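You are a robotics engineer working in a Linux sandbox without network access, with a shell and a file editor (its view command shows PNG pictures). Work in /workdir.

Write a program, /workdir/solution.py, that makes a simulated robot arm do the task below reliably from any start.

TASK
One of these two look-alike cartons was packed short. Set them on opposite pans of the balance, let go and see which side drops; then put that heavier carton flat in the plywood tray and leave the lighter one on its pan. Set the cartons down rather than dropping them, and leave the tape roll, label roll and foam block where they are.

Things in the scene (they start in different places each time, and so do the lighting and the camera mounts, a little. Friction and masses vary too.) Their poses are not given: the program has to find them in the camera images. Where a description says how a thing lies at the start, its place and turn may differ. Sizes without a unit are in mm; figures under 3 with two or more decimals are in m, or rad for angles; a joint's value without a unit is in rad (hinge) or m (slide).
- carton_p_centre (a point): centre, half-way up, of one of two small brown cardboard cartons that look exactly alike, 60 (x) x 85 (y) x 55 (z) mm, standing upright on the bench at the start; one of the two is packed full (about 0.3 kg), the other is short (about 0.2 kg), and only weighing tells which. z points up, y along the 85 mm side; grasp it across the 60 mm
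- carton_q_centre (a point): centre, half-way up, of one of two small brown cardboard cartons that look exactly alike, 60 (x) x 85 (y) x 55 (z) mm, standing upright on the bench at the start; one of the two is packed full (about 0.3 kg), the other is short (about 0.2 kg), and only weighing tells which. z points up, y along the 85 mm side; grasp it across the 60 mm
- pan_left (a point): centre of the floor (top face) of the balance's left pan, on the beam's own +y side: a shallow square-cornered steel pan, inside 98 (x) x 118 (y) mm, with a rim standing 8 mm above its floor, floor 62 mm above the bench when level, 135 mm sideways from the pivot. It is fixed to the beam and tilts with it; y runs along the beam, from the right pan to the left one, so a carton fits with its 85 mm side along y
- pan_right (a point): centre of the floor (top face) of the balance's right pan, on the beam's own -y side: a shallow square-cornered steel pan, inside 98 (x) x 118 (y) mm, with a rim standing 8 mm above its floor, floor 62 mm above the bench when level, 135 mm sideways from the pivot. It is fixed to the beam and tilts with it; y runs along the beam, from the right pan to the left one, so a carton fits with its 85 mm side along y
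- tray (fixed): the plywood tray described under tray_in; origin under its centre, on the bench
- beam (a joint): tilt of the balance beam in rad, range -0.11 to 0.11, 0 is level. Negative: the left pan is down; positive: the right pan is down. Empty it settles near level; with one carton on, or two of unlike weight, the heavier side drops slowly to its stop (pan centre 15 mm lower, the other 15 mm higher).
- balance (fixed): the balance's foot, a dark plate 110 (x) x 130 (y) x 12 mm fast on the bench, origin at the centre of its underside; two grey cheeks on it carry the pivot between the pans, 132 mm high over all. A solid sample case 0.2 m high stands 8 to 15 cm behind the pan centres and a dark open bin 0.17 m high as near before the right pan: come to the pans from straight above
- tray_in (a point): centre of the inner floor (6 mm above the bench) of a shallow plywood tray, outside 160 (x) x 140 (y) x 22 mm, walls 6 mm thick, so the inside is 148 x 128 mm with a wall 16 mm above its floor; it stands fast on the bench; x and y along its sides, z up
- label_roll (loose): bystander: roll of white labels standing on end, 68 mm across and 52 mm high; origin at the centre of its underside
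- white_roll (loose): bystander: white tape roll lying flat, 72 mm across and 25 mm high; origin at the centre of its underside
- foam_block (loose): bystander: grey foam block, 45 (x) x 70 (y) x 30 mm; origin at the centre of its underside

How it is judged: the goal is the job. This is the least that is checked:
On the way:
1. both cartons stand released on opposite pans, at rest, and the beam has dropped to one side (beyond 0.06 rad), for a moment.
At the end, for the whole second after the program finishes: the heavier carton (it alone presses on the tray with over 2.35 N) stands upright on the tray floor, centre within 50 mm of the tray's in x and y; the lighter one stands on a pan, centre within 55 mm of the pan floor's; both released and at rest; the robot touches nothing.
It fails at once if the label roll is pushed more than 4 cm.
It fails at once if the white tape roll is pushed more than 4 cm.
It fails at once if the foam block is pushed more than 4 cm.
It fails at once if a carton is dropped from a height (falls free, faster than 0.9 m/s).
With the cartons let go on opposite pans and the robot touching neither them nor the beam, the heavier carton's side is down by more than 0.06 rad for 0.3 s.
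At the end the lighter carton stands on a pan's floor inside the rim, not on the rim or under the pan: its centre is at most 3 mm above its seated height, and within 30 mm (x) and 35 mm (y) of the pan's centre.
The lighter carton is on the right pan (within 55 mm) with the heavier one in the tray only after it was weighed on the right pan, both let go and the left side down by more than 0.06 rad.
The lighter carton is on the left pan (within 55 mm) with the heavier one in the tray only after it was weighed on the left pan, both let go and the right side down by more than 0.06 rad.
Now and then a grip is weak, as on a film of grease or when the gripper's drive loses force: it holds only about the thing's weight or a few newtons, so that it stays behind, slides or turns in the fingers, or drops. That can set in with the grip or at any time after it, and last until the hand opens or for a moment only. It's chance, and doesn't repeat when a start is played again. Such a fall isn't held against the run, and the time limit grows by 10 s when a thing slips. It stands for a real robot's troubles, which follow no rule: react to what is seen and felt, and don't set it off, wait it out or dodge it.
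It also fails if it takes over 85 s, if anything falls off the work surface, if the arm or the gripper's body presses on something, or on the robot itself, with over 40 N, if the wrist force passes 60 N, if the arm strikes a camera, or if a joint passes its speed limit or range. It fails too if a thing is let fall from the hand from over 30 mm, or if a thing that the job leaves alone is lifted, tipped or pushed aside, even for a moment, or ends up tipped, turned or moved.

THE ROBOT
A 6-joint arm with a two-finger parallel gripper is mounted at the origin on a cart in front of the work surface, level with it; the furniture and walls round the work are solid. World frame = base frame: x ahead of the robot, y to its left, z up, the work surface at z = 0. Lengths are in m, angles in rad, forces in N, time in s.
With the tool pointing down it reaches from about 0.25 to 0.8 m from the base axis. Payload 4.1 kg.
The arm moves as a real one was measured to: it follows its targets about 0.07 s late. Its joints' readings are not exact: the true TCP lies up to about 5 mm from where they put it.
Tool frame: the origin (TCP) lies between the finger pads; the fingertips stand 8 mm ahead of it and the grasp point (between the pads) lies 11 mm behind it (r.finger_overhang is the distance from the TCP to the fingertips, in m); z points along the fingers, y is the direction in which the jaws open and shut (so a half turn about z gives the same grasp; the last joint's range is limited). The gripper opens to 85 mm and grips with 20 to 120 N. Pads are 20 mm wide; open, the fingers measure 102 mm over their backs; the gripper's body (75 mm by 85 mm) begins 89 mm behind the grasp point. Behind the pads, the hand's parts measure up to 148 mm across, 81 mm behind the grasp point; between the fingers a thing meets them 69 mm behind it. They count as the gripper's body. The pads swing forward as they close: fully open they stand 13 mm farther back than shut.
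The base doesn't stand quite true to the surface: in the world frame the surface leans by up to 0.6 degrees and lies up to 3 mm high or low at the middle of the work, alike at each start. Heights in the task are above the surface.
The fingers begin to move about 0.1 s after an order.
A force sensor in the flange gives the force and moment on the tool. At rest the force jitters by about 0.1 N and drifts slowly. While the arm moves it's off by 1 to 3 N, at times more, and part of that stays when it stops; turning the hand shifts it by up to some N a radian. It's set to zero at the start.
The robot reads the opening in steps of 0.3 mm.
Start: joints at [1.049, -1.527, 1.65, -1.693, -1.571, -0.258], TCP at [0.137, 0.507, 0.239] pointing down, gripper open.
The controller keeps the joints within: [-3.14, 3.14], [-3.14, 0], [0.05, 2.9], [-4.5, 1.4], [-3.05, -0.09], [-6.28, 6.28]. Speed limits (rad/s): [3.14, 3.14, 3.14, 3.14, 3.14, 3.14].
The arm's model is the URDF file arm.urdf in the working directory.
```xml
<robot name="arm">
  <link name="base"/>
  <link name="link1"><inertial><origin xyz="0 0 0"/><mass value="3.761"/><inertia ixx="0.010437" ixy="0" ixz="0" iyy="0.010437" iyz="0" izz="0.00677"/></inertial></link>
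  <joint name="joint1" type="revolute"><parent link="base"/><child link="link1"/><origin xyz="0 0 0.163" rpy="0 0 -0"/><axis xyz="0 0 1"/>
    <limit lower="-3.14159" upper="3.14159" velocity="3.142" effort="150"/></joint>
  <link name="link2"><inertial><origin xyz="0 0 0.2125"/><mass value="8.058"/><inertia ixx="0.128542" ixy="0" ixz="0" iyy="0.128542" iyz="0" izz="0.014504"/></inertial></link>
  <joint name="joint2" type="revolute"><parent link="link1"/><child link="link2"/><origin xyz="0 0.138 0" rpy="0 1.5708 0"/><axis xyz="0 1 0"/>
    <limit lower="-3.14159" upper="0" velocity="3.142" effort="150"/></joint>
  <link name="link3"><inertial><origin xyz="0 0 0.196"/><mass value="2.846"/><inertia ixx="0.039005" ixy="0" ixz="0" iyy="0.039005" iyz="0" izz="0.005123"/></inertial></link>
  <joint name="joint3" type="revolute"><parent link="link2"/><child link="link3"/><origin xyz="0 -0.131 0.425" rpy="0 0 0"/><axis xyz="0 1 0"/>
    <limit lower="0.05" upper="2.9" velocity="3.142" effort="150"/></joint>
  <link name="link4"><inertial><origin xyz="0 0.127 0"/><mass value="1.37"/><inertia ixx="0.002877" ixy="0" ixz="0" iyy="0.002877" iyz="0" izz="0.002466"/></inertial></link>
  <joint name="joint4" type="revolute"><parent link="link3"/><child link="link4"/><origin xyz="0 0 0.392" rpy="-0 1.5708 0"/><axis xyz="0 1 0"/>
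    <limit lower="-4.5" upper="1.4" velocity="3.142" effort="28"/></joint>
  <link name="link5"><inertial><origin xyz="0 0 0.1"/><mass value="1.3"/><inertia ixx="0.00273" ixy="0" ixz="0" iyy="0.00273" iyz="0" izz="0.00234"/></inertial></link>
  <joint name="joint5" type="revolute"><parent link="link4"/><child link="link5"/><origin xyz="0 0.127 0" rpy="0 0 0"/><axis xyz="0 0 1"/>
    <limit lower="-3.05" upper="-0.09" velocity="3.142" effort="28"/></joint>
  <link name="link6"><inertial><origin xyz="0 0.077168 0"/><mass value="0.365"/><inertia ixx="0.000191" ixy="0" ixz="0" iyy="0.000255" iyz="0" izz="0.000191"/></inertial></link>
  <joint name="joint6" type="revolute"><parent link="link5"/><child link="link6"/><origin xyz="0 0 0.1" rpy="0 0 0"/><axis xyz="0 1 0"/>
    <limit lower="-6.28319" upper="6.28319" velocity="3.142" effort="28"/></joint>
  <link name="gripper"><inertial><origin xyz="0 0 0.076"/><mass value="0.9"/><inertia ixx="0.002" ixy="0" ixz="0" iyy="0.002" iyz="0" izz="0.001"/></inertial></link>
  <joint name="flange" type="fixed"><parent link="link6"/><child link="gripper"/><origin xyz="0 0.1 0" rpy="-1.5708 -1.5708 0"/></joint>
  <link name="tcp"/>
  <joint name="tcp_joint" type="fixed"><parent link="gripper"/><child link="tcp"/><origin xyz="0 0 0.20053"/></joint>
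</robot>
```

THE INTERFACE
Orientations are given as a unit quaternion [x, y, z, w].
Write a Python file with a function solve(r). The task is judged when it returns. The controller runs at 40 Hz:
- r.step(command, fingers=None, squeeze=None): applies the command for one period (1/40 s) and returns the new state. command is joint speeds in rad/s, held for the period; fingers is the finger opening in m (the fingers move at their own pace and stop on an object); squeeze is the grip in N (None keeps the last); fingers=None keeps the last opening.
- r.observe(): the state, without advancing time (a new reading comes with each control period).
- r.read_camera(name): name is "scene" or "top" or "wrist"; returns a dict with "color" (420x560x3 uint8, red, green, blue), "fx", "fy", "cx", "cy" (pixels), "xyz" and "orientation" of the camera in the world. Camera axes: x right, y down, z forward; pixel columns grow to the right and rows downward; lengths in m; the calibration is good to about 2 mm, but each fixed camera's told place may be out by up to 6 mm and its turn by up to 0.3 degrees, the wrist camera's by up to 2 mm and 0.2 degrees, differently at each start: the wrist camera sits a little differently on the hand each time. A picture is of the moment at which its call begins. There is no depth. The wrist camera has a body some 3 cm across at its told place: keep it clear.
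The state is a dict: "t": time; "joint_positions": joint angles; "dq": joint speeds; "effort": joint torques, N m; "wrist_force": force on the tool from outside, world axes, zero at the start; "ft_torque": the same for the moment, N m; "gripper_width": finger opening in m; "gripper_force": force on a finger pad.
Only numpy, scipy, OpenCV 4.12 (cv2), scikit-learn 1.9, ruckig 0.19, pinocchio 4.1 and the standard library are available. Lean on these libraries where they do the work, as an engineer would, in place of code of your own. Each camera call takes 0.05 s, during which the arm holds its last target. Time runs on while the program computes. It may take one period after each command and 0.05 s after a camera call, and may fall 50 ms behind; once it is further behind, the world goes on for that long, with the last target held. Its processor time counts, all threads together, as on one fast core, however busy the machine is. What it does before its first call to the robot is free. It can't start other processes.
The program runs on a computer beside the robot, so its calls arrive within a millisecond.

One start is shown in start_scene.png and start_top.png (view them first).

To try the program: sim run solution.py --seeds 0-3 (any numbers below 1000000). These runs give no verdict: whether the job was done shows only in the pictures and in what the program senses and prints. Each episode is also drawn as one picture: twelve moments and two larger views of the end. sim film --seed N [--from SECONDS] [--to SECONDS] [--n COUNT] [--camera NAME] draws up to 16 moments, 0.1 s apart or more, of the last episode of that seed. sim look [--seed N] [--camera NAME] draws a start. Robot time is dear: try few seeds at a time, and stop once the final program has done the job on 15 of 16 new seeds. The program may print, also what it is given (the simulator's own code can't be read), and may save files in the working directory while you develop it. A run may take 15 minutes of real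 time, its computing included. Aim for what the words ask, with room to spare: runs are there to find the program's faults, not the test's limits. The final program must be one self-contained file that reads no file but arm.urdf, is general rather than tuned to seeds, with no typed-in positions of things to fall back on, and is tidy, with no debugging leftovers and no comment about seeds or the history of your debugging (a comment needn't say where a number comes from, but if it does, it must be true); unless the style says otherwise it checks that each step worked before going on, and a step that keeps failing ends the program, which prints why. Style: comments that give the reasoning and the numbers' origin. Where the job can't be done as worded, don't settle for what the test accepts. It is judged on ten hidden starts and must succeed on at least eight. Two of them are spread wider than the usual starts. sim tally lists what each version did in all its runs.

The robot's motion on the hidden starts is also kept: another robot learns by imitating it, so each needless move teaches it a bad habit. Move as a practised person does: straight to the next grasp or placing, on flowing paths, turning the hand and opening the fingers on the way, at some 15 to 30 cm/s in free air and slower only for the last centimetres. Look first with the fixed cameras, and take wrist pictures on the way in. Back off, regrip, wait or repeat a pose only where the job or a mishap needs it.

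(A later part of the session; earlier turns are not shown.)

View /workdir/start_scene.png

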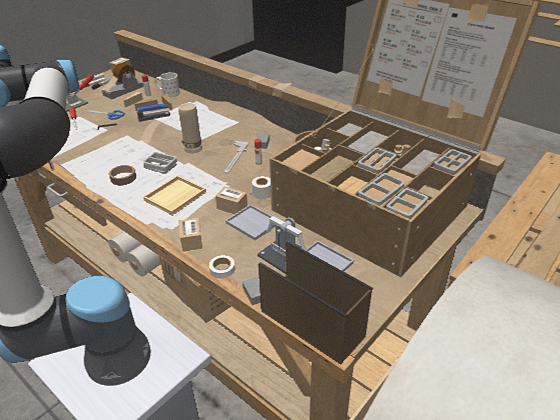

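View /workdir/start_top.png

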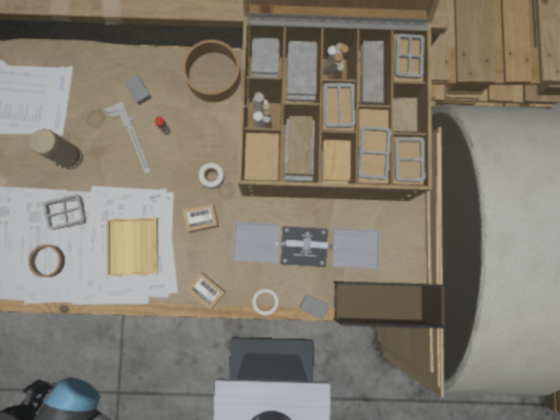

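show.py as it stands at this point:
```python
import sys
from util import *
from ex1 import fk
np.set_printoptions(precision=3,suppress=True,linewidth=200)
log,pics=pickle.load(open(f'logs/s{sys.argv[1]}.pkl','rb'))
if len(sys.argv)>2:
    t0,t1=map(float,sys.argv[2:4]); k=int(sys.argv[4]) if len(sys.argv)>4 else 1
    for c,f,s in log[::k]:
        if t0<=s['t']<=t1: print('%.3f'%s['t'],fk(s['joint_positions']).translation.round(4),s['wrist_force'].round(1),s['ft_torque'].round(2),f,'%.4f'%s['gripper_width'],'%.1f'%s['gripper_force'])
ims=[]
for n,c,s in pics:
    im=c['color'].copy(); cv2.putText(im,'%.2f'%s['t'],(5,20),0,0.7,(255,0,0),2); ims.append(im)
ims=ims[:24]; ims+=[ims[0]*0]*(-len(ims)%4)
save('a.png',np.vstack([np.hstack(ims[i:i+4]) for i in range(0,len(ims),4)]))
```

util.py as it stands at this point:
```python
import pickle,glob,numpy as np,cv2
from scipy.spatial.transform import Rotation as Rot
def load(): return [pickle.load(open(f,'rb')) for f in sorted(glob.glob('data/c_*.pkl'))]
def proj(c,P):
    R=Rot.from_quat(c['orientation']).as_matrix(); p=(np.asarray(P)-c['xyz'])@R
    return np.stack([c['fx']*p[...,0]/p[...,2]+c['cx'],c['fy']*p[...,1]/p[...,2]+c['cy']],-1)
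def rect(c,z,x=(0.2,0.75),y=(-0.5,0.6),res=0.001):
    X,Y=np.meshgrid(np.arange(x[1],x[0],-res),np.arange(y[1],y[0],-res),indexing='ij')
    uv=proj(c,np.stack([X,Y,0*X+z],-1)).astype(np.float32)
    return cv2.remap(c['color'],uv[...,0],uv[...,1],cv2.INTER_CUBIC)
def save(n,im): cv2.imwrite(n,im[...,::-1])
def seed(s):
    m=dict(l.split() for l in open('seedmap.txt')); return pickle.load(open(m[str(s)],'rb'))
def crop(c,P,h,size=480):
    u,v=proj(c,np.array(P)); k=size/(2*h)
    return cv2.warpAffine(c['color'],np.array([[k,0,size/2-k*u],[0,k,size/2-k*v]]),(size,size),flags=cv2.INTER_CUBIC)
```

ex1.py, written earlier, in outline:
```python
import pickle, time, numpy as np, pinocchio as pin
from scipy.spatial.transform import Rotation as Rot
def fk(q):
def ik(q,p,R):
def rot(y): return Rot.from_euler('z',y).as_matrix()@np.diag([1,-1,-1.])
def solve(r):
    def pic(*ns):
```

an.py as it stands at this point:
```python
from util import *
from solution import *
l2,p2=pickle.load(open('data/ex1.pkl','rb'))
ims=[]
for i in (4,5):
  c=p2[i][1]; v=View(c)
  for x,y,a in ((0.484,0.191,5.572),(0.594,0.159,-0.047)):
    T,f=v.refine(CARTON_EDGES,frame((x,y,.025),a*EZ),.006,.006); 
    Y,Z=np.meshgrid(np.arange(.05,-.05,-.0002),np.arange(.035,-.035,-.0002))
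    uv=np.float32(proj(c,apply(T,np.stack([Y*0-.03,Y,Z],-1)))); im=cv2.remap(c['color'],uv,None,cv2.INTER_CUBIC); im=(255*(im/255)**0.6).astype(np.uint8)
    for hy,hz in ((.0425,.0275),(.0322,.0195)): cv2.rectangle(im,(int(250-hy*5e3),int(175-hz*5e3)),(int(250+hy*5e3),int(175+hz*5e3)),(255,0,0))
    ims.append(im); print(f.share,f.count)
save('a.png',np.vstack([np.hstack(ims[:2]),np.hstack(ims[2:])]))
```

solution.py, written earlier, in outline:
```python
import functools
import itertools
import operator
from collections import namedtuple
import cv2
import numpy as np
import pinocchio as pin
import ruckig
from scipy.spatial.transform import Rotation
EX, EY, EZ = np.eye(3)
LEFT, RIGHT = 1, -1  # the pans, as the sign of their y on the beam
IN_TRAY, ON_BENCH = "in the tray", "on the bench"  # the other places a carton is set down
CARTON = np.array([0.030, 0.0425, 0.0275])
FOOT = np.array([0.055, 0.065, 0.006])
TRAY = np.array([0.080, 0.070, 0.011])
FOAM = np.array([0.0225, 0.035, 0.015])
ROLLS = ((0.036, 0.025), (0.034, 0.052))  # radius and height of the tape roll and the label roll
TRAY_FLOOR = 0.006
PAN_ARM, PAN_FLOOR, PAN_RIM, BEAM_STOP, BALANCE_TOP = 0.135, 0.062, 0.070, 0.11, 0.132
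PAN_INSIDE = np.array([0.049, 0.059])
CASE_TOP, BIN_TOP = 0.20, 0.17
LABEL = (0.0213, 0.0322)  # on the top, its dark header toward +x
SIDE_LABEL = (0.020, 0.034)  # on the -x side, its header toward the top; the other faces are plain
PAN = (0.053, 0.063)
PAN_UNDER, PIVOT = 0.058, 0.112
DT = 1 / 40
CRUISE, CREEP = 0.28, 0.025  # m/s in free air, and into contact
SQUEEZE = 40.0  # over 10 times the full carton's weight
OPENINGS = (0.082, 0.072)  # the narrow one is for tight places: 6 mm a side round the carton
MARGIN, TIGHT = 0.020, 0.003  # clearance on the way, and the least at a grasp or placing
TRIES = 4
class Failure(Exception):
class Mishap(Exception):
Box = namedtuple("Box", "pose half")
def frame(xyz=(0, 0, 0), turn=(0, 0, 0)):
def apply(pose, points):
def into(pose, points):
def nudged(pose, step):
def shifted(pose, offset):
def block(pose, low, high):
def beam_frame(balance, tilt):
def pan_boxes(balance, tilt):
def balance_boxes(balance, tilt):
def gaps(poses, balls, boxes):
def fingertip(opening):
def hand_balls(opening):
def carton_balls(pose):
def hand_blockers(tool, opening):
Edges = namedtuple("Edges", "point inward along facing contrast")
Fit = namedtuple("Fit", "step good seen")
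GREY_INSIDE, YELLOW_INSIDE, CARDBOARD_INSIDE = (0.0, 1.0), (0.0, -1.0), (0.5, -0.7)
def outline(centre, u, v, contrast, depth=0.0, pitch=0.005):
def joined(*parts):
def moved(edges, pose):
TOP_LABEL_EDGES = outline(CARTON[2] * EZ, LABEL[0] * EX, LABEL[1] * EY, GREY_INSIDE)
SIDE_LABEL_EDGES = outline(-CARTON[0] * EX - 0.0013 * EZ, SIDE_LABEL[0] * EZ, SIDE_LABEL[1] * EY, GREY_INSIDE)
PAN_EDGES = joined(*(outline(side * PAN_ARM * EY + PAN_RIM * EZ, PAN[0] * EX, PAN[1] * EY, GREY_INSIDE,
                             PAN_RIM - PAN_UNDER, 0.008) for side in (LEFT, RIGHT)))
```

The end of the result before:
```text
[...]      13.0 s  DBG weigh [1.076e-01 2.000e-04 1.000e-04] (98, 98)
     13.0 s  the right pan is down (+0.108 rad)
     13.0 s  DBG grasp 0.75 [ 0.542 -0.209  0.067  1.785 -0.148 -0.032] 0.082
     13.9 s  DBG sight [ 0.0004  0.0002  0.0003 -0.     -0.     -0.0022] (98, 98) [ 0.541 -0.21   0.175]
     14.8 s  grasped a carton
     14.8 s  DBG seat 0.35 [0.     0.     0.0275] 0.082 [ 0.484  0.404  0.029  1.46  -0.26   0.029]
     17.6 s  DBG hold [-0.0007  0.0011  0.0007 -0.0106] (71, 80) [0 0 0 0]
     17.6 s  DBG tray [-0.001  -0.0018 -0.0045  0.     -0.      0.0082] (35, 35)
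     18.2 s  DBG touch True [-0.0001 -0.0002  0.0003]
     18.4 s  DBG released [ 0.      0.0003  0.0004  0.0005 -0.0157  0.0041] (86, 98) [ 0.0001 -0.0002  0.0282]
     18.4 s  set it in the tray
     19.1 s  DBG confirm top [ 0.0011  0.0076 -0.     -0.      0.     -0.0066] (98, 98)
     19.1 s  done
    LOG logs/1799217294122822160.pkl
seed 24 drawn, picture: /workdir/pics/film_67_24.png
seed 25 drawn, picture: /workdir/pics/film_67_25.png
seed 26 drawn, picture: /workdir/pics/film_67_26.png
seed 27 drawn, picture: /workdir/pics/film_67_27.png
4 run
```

```bash
cd /workdir; python3 show.py 26 8.6 14.2 3; cp a.png b.png; python3 show.py 24
```

View /workdir/a.png

View /workdir/pics/film_67_27.png

```text
8.650 [0.626 0.221 0.02 ] [-0.2 -0.6  4.1] [ 0.04  0.18 -0.  ] 0.04 0.0582 44.5
8.792 [0.626 0.221 0.02 ] [ 0.7 -0.3  1.6] [ 0.12 -0.24 -0.  ] 0.04 0.0582 44.2
8.867 [0.625 0.221 0.021] [-0.2 -0.2 -4.6] [ 0.02 -0.01 -0.01] 0.04 0.0582 43.7
8.942 [0.625 0.221 0.024] [ 0.2  0.3 -4.7] [ 0.03 -0.03 -0.01] 0.04 0.0582 43.6
9.017 [0.625 0.221 0.034] [ 0.2  0.5 -4.3] [ 0.02 -0.02  0.  ] 0.04 0.0582 43.6
9.092 [0.625 0.221 0.049] [ 0.3  0.4 -4.7] [ 0.03 -0.03  0.01] 0.04 0.0582 43.7
9.167 [0.625 0.221 0.068] [ 0.3  1.6 -4.3] [ 0.04 -0.04 -0.01] 0.04 0.0582 43.7
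9.242 [0.625 0.221 0.089] [-0.1 -0.3 -3.2] [ 0.04 -0.03  0.  ] 0.04 0.0582 43.7
9.317 [0.625 0.221 0.11 ] [-0.3 -1.6 -4. ] [ 0.03 -0.02  0.  ] 0.04 0.0582 43.7
9.392 [0.625 0.221 0.13 ] [-1.7 -0.8 -3.2] [ 0.01 -0.02 -0.  ] 0.04 0.0582 43.7
9.467 [0.625 0.221 0.151] [-0.1 -0.7 -2.2] [ 0.02 -0.02 -0.01] 0.04 0.0582 43.7
9.542 [0.625 0.221 0.171] [-0.9  0.7 -2.2] [ 0.02 -0.02  0.02] 0.04 0.0582 43.7
9.617 [0.625 0.221 0.192] [-0.5  0.5 -2.7] [ 0.02 -0.02  0.  ] 0.04 0.0582 43.7
9.692 [0.625 0.221 0.212] [-1.   1.4 -2.4] [ 0.03 -0.02 -0.02] 0.04 0.0582 43.7
9.767 [0.626 0.221 0.23 ] [-0.8  0.5 -0.7] [ 0.04 -0.03 -0.01] 0.04 0.0582 43.7
9.842 [0.626 0.221 0.244] [-0.8 -0.2 -2. ] [ 0.03 -0.03 -0.01] 0.04 0.0582 43.7
9.917 [0.626 0.221 0.252] [-0.4  0.2 -2.5] [ 0.02 -0.02 -0.01] 0.04 0.0582 43.7
9.992 [0.626 0.221 0.254] [ 0.3 -0.1 -3.2] [ 0.03 -0.04  0.02] 0.04 0.0582 43.7
10.067 [0.625 0.221 0.254] [ 0.1 -0.1 -3.4] [ 0.05 -0.04  0.01] 0.04 0.0582 43.7
10.142 [0.625 0.22  0.254] [ 0.   0.8 -3.1] [ 0.17 -0.05 -0.02] 0.04 0.0582 43.7
10.217 [0.625 0.216 0.254] [ 0.7  1.6 -4.2] [ 0.29 -0.07 -0.02] 0.04 0.0582 43.7
10.292 [0.623 0.206 0.254] [ 1.5  1.4 -3.1] [ 0.28 -0.05 -0.01] 0.04 0.0582 43.7
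10.367 [0.621 0.191 0.254] [ 1.8 -1.3 -4.1] [ 0.23 -0.06 -0.02] 0.04 0.0582 43.7
10.442 [0.619 0.171 0.254] [ 1.6 -0.2 -2.7] [ 0.1  -0.04 -0.01] 0.04 0.0582 43.7
10.517 [0.616 0.151 0.254] [ 0.5  0.2 -1.4] [ 0.06 -0.02 -0.01] 0.04 0.0582 43.7
10.592 [0.613 0.13  0.254] [ 0.7  0.4 -2.6] [ 0.06 -0.01 -0.01] 0.04 0.0582 43.7
10.667 [0.611 0.109 0.254] [ 0.4  1.5 -3.1] [ 0.09 -0.04 -0.  ] 0.04 0.0582 43.7
10.742 [0.608 0.088 0.254] [-1.  -0.4 -4. ] [ 0.09 -0.03 -0.  ] 0.04 0.0582 43.7
10.817 [0.605 0.068 0.254] [ 0.   0.3 -3.8] [ 0.1  -0.02 -0.03] 0.04 0.0582 43.7
10.892 [0.603 0.047 0.254] [-0.3  0.2 -3.2] [ 0.12 -0.02 -0.02] 0.04 0.0582 43.7
10.967 [0.6   0.026 0.254] [-1.6 -0.2 -2.8] [ 0.11 -0.01 -0.01] 0.04 0.0582 43.7
11.042 [0.597 0.006 0.254] [ 1.   1.  -4.8] [ 0.12 -0.02  0.01] 0.04 0.0582 43.7
11.117 [ 0.594 -0.015  0.254] [ 1.7 -0.6 -4.5] [ 0.14 -0.02  0.01] 0.04 0.0582 43.7
11.192 [ 0.592 -0.036  0.254] [ 0.8  1.1 -4.6] [ 0.14 -0.01 -0.01] 0.04 0.0582 43.7
11.267 [ 0.589 -0.056  0.254] [-0.5  0.5 -3.8] [ 0.17 -0.02  0.01] 0.04 0.0582 43.7
11.342 [ 0.586 -0.077  0.254] [-0.6 -1.  -3.7] [ 0.19 -0.02 -0.01] 0.04 0.0582 43.7
11.417 [ 0.583 -0.098  0.254] [-0.7 -1.5 -4.2] [ 0.18 -0.02  0.01] 0.04 0.0582 43.7
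11.492 [ 0.581 -0.118  0.254] [ 0.3 -0.6 -3.3] [ 0.18 -0.01 -0.01] 0.04 0.0582 43.7
11.567 [ 0.578 -0.139  0.254] [-0.8 -0.  -1.8] [ 0.21 -0.02 -0.01] 0.04 0.0582 43.7
11.642 [ 0.575 -0.16   0.254] [ 1.2 -0.1 -1.1] [ 0.22 -0.02  0.02] 0.04 0.0582 43.7
11.717 [ 0.573 -0.18   0.254] [ 1.2  1.1 -2.7] [ 0.22 -0.02  0.  ] 0.04 0.0582 43.7
11.792 [ 0.57  -0.201  0.254] [ 1.   1.4 -3.2] [ 0.22 -0.01 -0.  ] 0.04 0.0582 43.7
11.867 [ 0.567 -0.221  0.254] [ 0.9  1.  -1.8] [ 0.11 -0.    0.02] 0.04 0.0582 43.7
11.942 [ 0.565 -0.238  0.254] [ 0.1 -0.2 -1.7] [0.01 0.02 0.01] 0.04 0.0582 43.7
12.017 [ 0.563 -0.25   0.254] [ 1.  -0.8 -2.8] [0.   0.02 0.02] 0.04 0.0582 43.7
12.092 [ 0.562 -0.256  0.254] [ 0.3 -0.8 -3.3] [0.08 0.01 0.03] 0.04 0.0582 43.7
12.167 [ 0.562 -0.257  0.254] [-0.2  0.5 -3.5] [0.21 0.01 0.02] 0.04 0.0582 43.7
12.242 [ 0.562 -0.257  0.254] [-0.1  0.6 -3.1] [ 0.27 -0.    0.03] 0.04 0.0582 43.7
12.317 [ 0.562 -0.257  0.252] [-0.3  0.5 -2.6] [ 0.26 -0.01  0.02] 0.04 0.0582 43.7
12.392 [ 0.562 -0.257  0.247] [-0.4 -0.3 -2.1] [ 0.23 -0.02  0.  ] 0.04 0.0582 43.7
12.467 [ 0.563 -0.258  0.235] [ 0.5  0.3 -1.7] [ 0.23 -0.02  0.01] 0.04 0.0582 43.7
12.542 [ 0.563 -0.258  0.219] [ 2.  -0.9 -0.8] [ 0.21 -0.03  0.02] 0.04 0.0582 43.7
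12.667 [ 0.562 -0.257  0.184] [-2.8  0.7 -7.5] [ 0.62  0.37 -0.03] 0.04 0.0582 43.8
12.742 [ 0.563 -0.258  0.165] [-0.2  0.2 -1.5] [ 0.25 -0.06  0.01] 0.04 0.0582 43.9
12.817 [ 0.562 -0.258  0.144] [-0.5  0.9 -4. ] [ 0.26 -0.03 -0.01] 0.04 0.0582 43.9
12.892 [ 0.562 -0.259  0.124] [-0.5  0.5 -4.7] [ 0.3  -0.04 -0.  ] 0.04 0.0582 43.9
12.967 [ 0.561 -0.26   0.109] [-0.8  0.6 -3.8] [ 0.39 -0.03  0.01] 0.04 0.0582 43.8
13.042 [ 0.561 -0.261  0.1  ] [-1.2  0.2  2.5] [ 0.25  0.15 -0.07] 0.04 0.0582 44.9
13.117 [ 0.561 -0.261  0.096] [0.1 1.9 0.1] [ 0.74 -0.06  0.03] 0.04 0.0582 44.2
13.192 [ 0.562 -0.261  0.093] [0.2 1.9 0. ] [ 0.66 -0.04  0.03] 0.04 0.0582 44.2
13.267 [ 0.562 -0.261  0.091] [0.9 1.3 0.1] [ 0.62 -0.08  0.03] 0.04 0.0582 44.2
13.342 [ 0.562 -0.261  0.088] [0.1 0.8 0.3] [ 0.56 -0.11  0.02] 0.04 0.0582 44.2
13.417 [ 0.562 -0.26   0.085] [0.3 0.4 0.5] [ 0.54 -0.1   0.02] 0.04 0.0582 44.2
13.492 [ 0.562 -0.26   0.082] [0.3 1.5 0.8] [ 0.49 -0.11  0.03] 0.04 0.0582 44.2
13.567 [ 0.562 -0.26   0.079] [0.1 1.6 1.4] [ 0.46 -0.11  0.01] 0.04 0.0582 44.2
13.642 [ 0.562 -0.26   0.077] [-0.1  0.9 -1. ] [ 0.4  -0.12  0.02] 0.04 0.0582 44.2
13.717 [ 0.562 -0.26   0.075] [-0.2  0.1 -1.4] [ 0.34 -0.09 -0.01] 0.082 0.0582 44.2
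13.792 [ 0.562 -0.26   0.075] [-0.1  0.5 -0.8] [ 0.3  -0.04  0.  ] 0.082 0.0582 44.2
13.867 [ 0.562 -0.26   0.075] [-0.1  0.2 -0.5] [0.13 0.01 0.01] 0.082 0.0681 0.0
13.942 [ 0.562 -0.26   0.075] [-0.2  0.4 -0.6] [ 0.13  0.01 -0.01] 0.082 0.0793 0.0
14.067 [ 0.562 -0.26   0.075] [-0.   0.2 -0.7] [0.11 0.01 0.01] 0.082 0.0819 0.0
14.142 [ 0.561 -0.26   0.076] [ 0.2  0.2 -1. ] [ 0.11 -0.01  0.03] 0.082 0.0819 0.0
```

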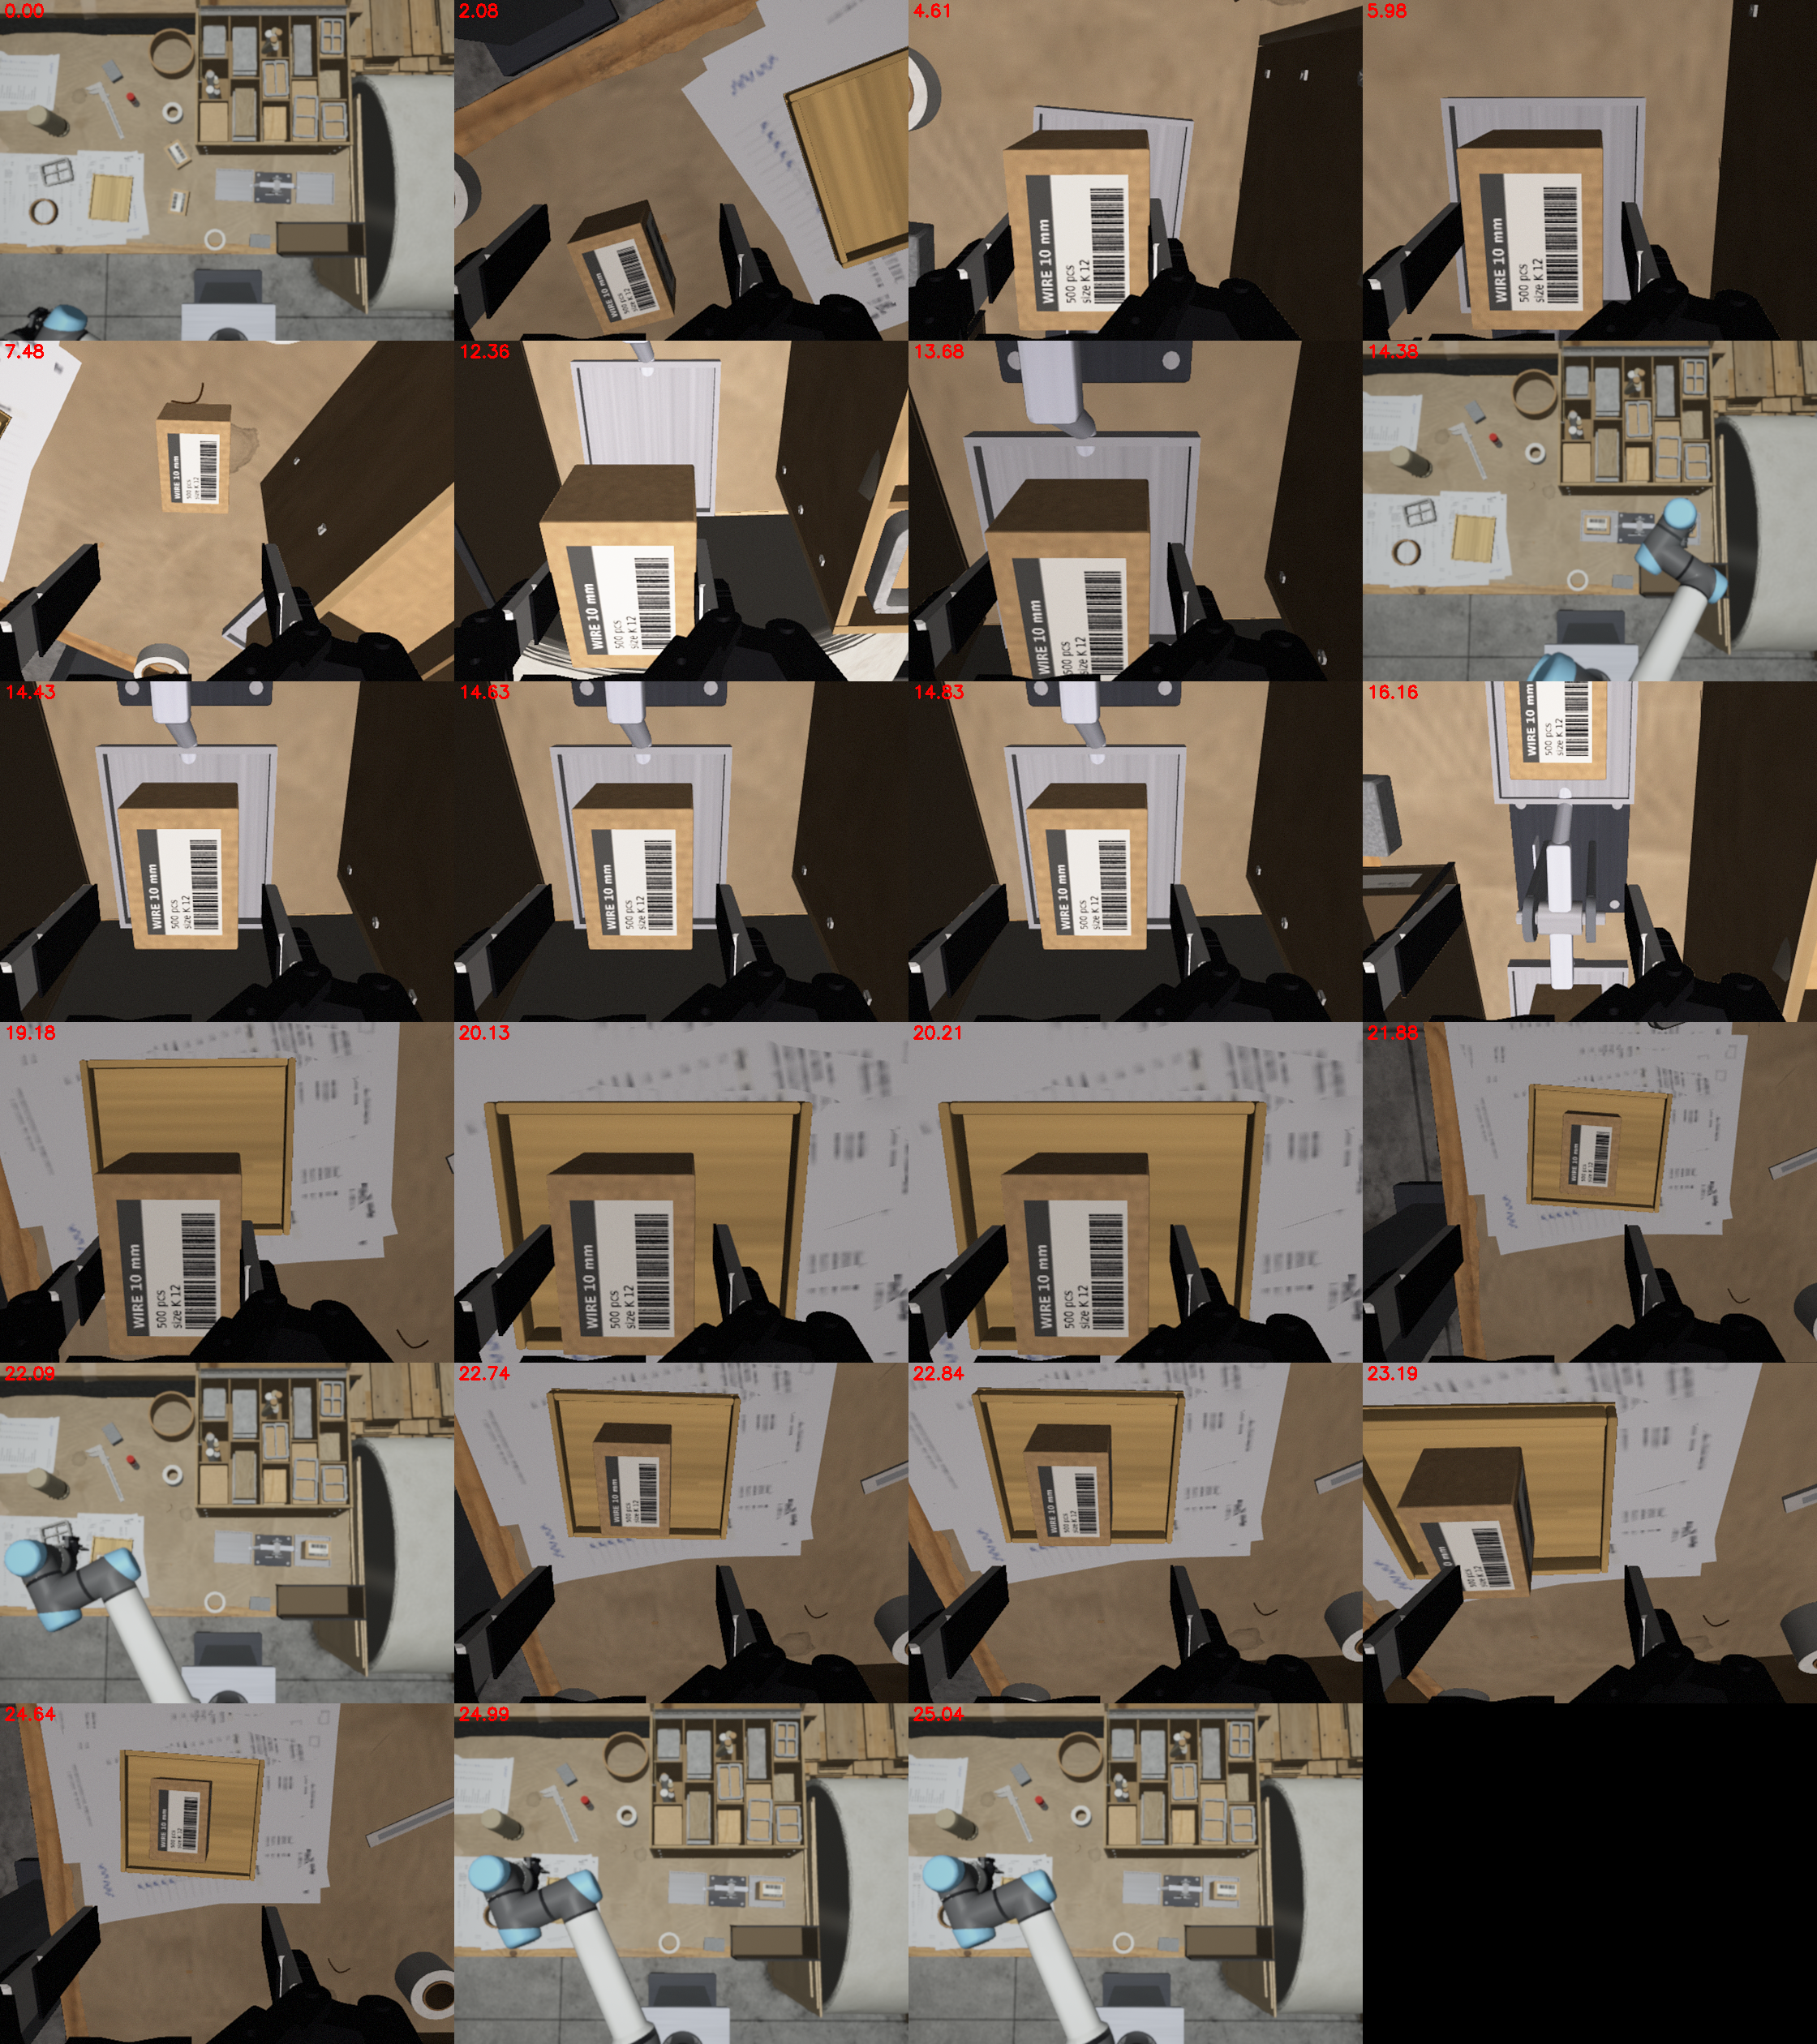

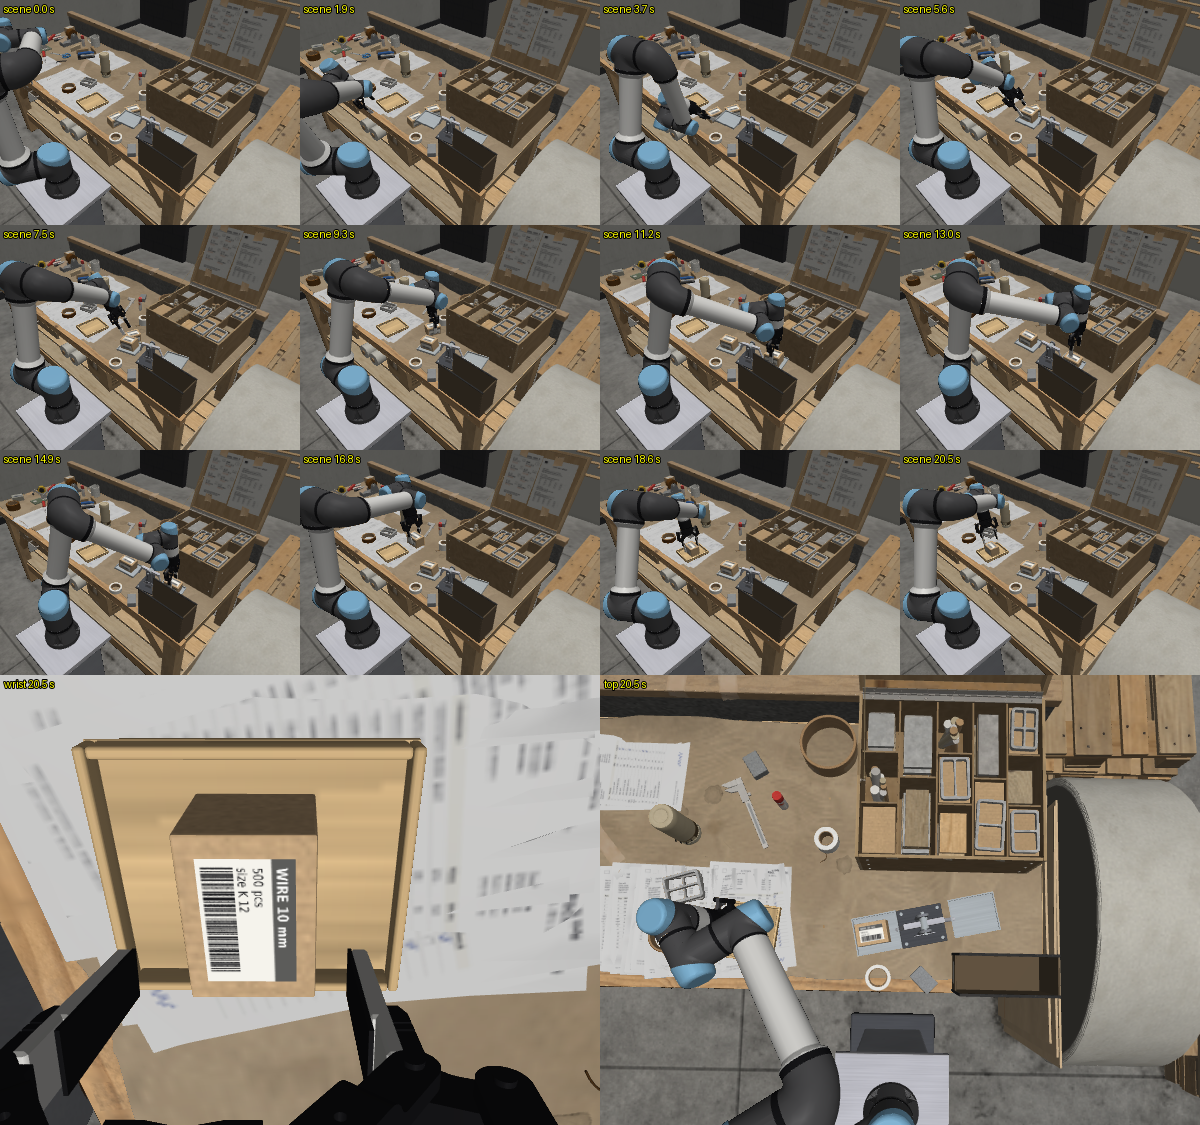

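```bash
cd /workdir; cat > plot.py <<'E'
import sys
from util import *
from ex1 import fk
rows=[]
for sd in sys.argv[1:]:
    log,pics=pickle.load(open(f'logs/s{sd}.pkl','rb'))
    t=np.array([s['t'] for _,_,s in log]); P=np.array([fk(s['joint_positions']).translation for _,_,s in log])
    v=np.r_[0,np.linalg.norm(np.diff(P,axis=0),axis=1)/np.diff(t)]
    im=np.full((330,2000,3),255,np.uint8); k=1650/max(22,t[-1])
    for y in (0,.1,.2,.3): cv2.line(im,(0,int(320-y*750)),(2000,int(320-y*750)),(220,220,220))
    for x in range(int(t[-1])+1): cv2.putText(im,str(x),(int(x*k),12),0,.4,(0,0,0))
    for n,c,s in pics: cv2.line(im,(int(s['t']*k),300),(int(s['t']*k),329),(0,160,0))
    for a,col in ((v,(255,0,0)),(P[:,2],(0,0,255)),(np.array([s['gripper_force'] for _,_,s in log])/500,(0,170,0)),(np.linalg.norm([s['wrist_force'] for _,_,s in log],axis=1)/100,(200,150,0))):
        cv2.polylines(im,[np.int32(np.c_[t*k,320-a*750])],False,col)
    cv2.polylines(im,[np.int32(np.c_[1850-P[:,1]*300,320-P[:,2]*300])],False,(0,0,0))
    cv2.polylines(im,[np.int32(np.c_[1850-P[:,1]*300,240-P[:,0]*300])],False,(0,0,0))
    cv2.putText(im,sd,(5,35),0,.7,(0,0,0),2); rows.append(im)
save('p.png',np.vstack(rows))
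E
python3 plot.py 24 25 26 27; cat > an.py <<'E'
from util import *
from solution import *
from ex1 import fk
log,pics=pickle.load(open('logs/s26.pkl','rb'))
print([(n,round(s['t'],2)) for n,c,s in pics])
save('a.png',np.hstack([cv2.resize(pics[i][1]['color'],None,fx=1.25,fy=1.25) for i in (4,5,9)]))
T=frame((.626,.221,.0265),(0.255-np.pi/2)*EZ)
for i in (4,5,6):
  n,c,s=pics[i]; v=View(c,blockers=hand_blockers(fk(s['joint_positions']).homogeneous,s['gripper_width']))
  for d in ((0,0,0),(.0016,-.0025,0),(.004,.004,.002)):
    p,f=v.refine(face_edges(2,1),shifted(T,d),.009,.01); print(i,p[:3,3].round(4),f[1:])
E
python3 an.py
```

View /workdir/p.png

View /workdir/a.png

```text
[('top', 0.0), ('wrist', 1.8), ('wrist', 4.15), ('wrist', 5.38), ('wrist', 6.6), ('wrist', 6.7), ('wrist', 7.05), ('top', 7.1), ('wrist', 7.67), ('wrist', 12.59), ('wrist', 13.94), ('top', 14.64), ('wrist', 14.69), ('wrist', 14.89), ('wrist', 15.09), ('wrist', 15.59), ('wrist', 19.44), ('wrist', 20.34), ('top', 21.04)]
4 [0.6263 0.2207 0.0257] (58, 98)
4 [0.6263 0.2228 0.0284] (38, 98)
4 [0.6262 0.2208 0.0255] (60, 98)
5 [0.6263 0.2222 0.0264] (57, 98)
5 [0.6265 0.2223 0.0268] (59, 98)
5 [0.6405 0.2259 0.0229] (31, 98)
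6 [0.6256 0.2214 0.0251] (98, 98)
6 [0.6256 0.2214 0.0251] (98, 98)
6 [0.6256 0.2214 0.0252] (98, 98)
```

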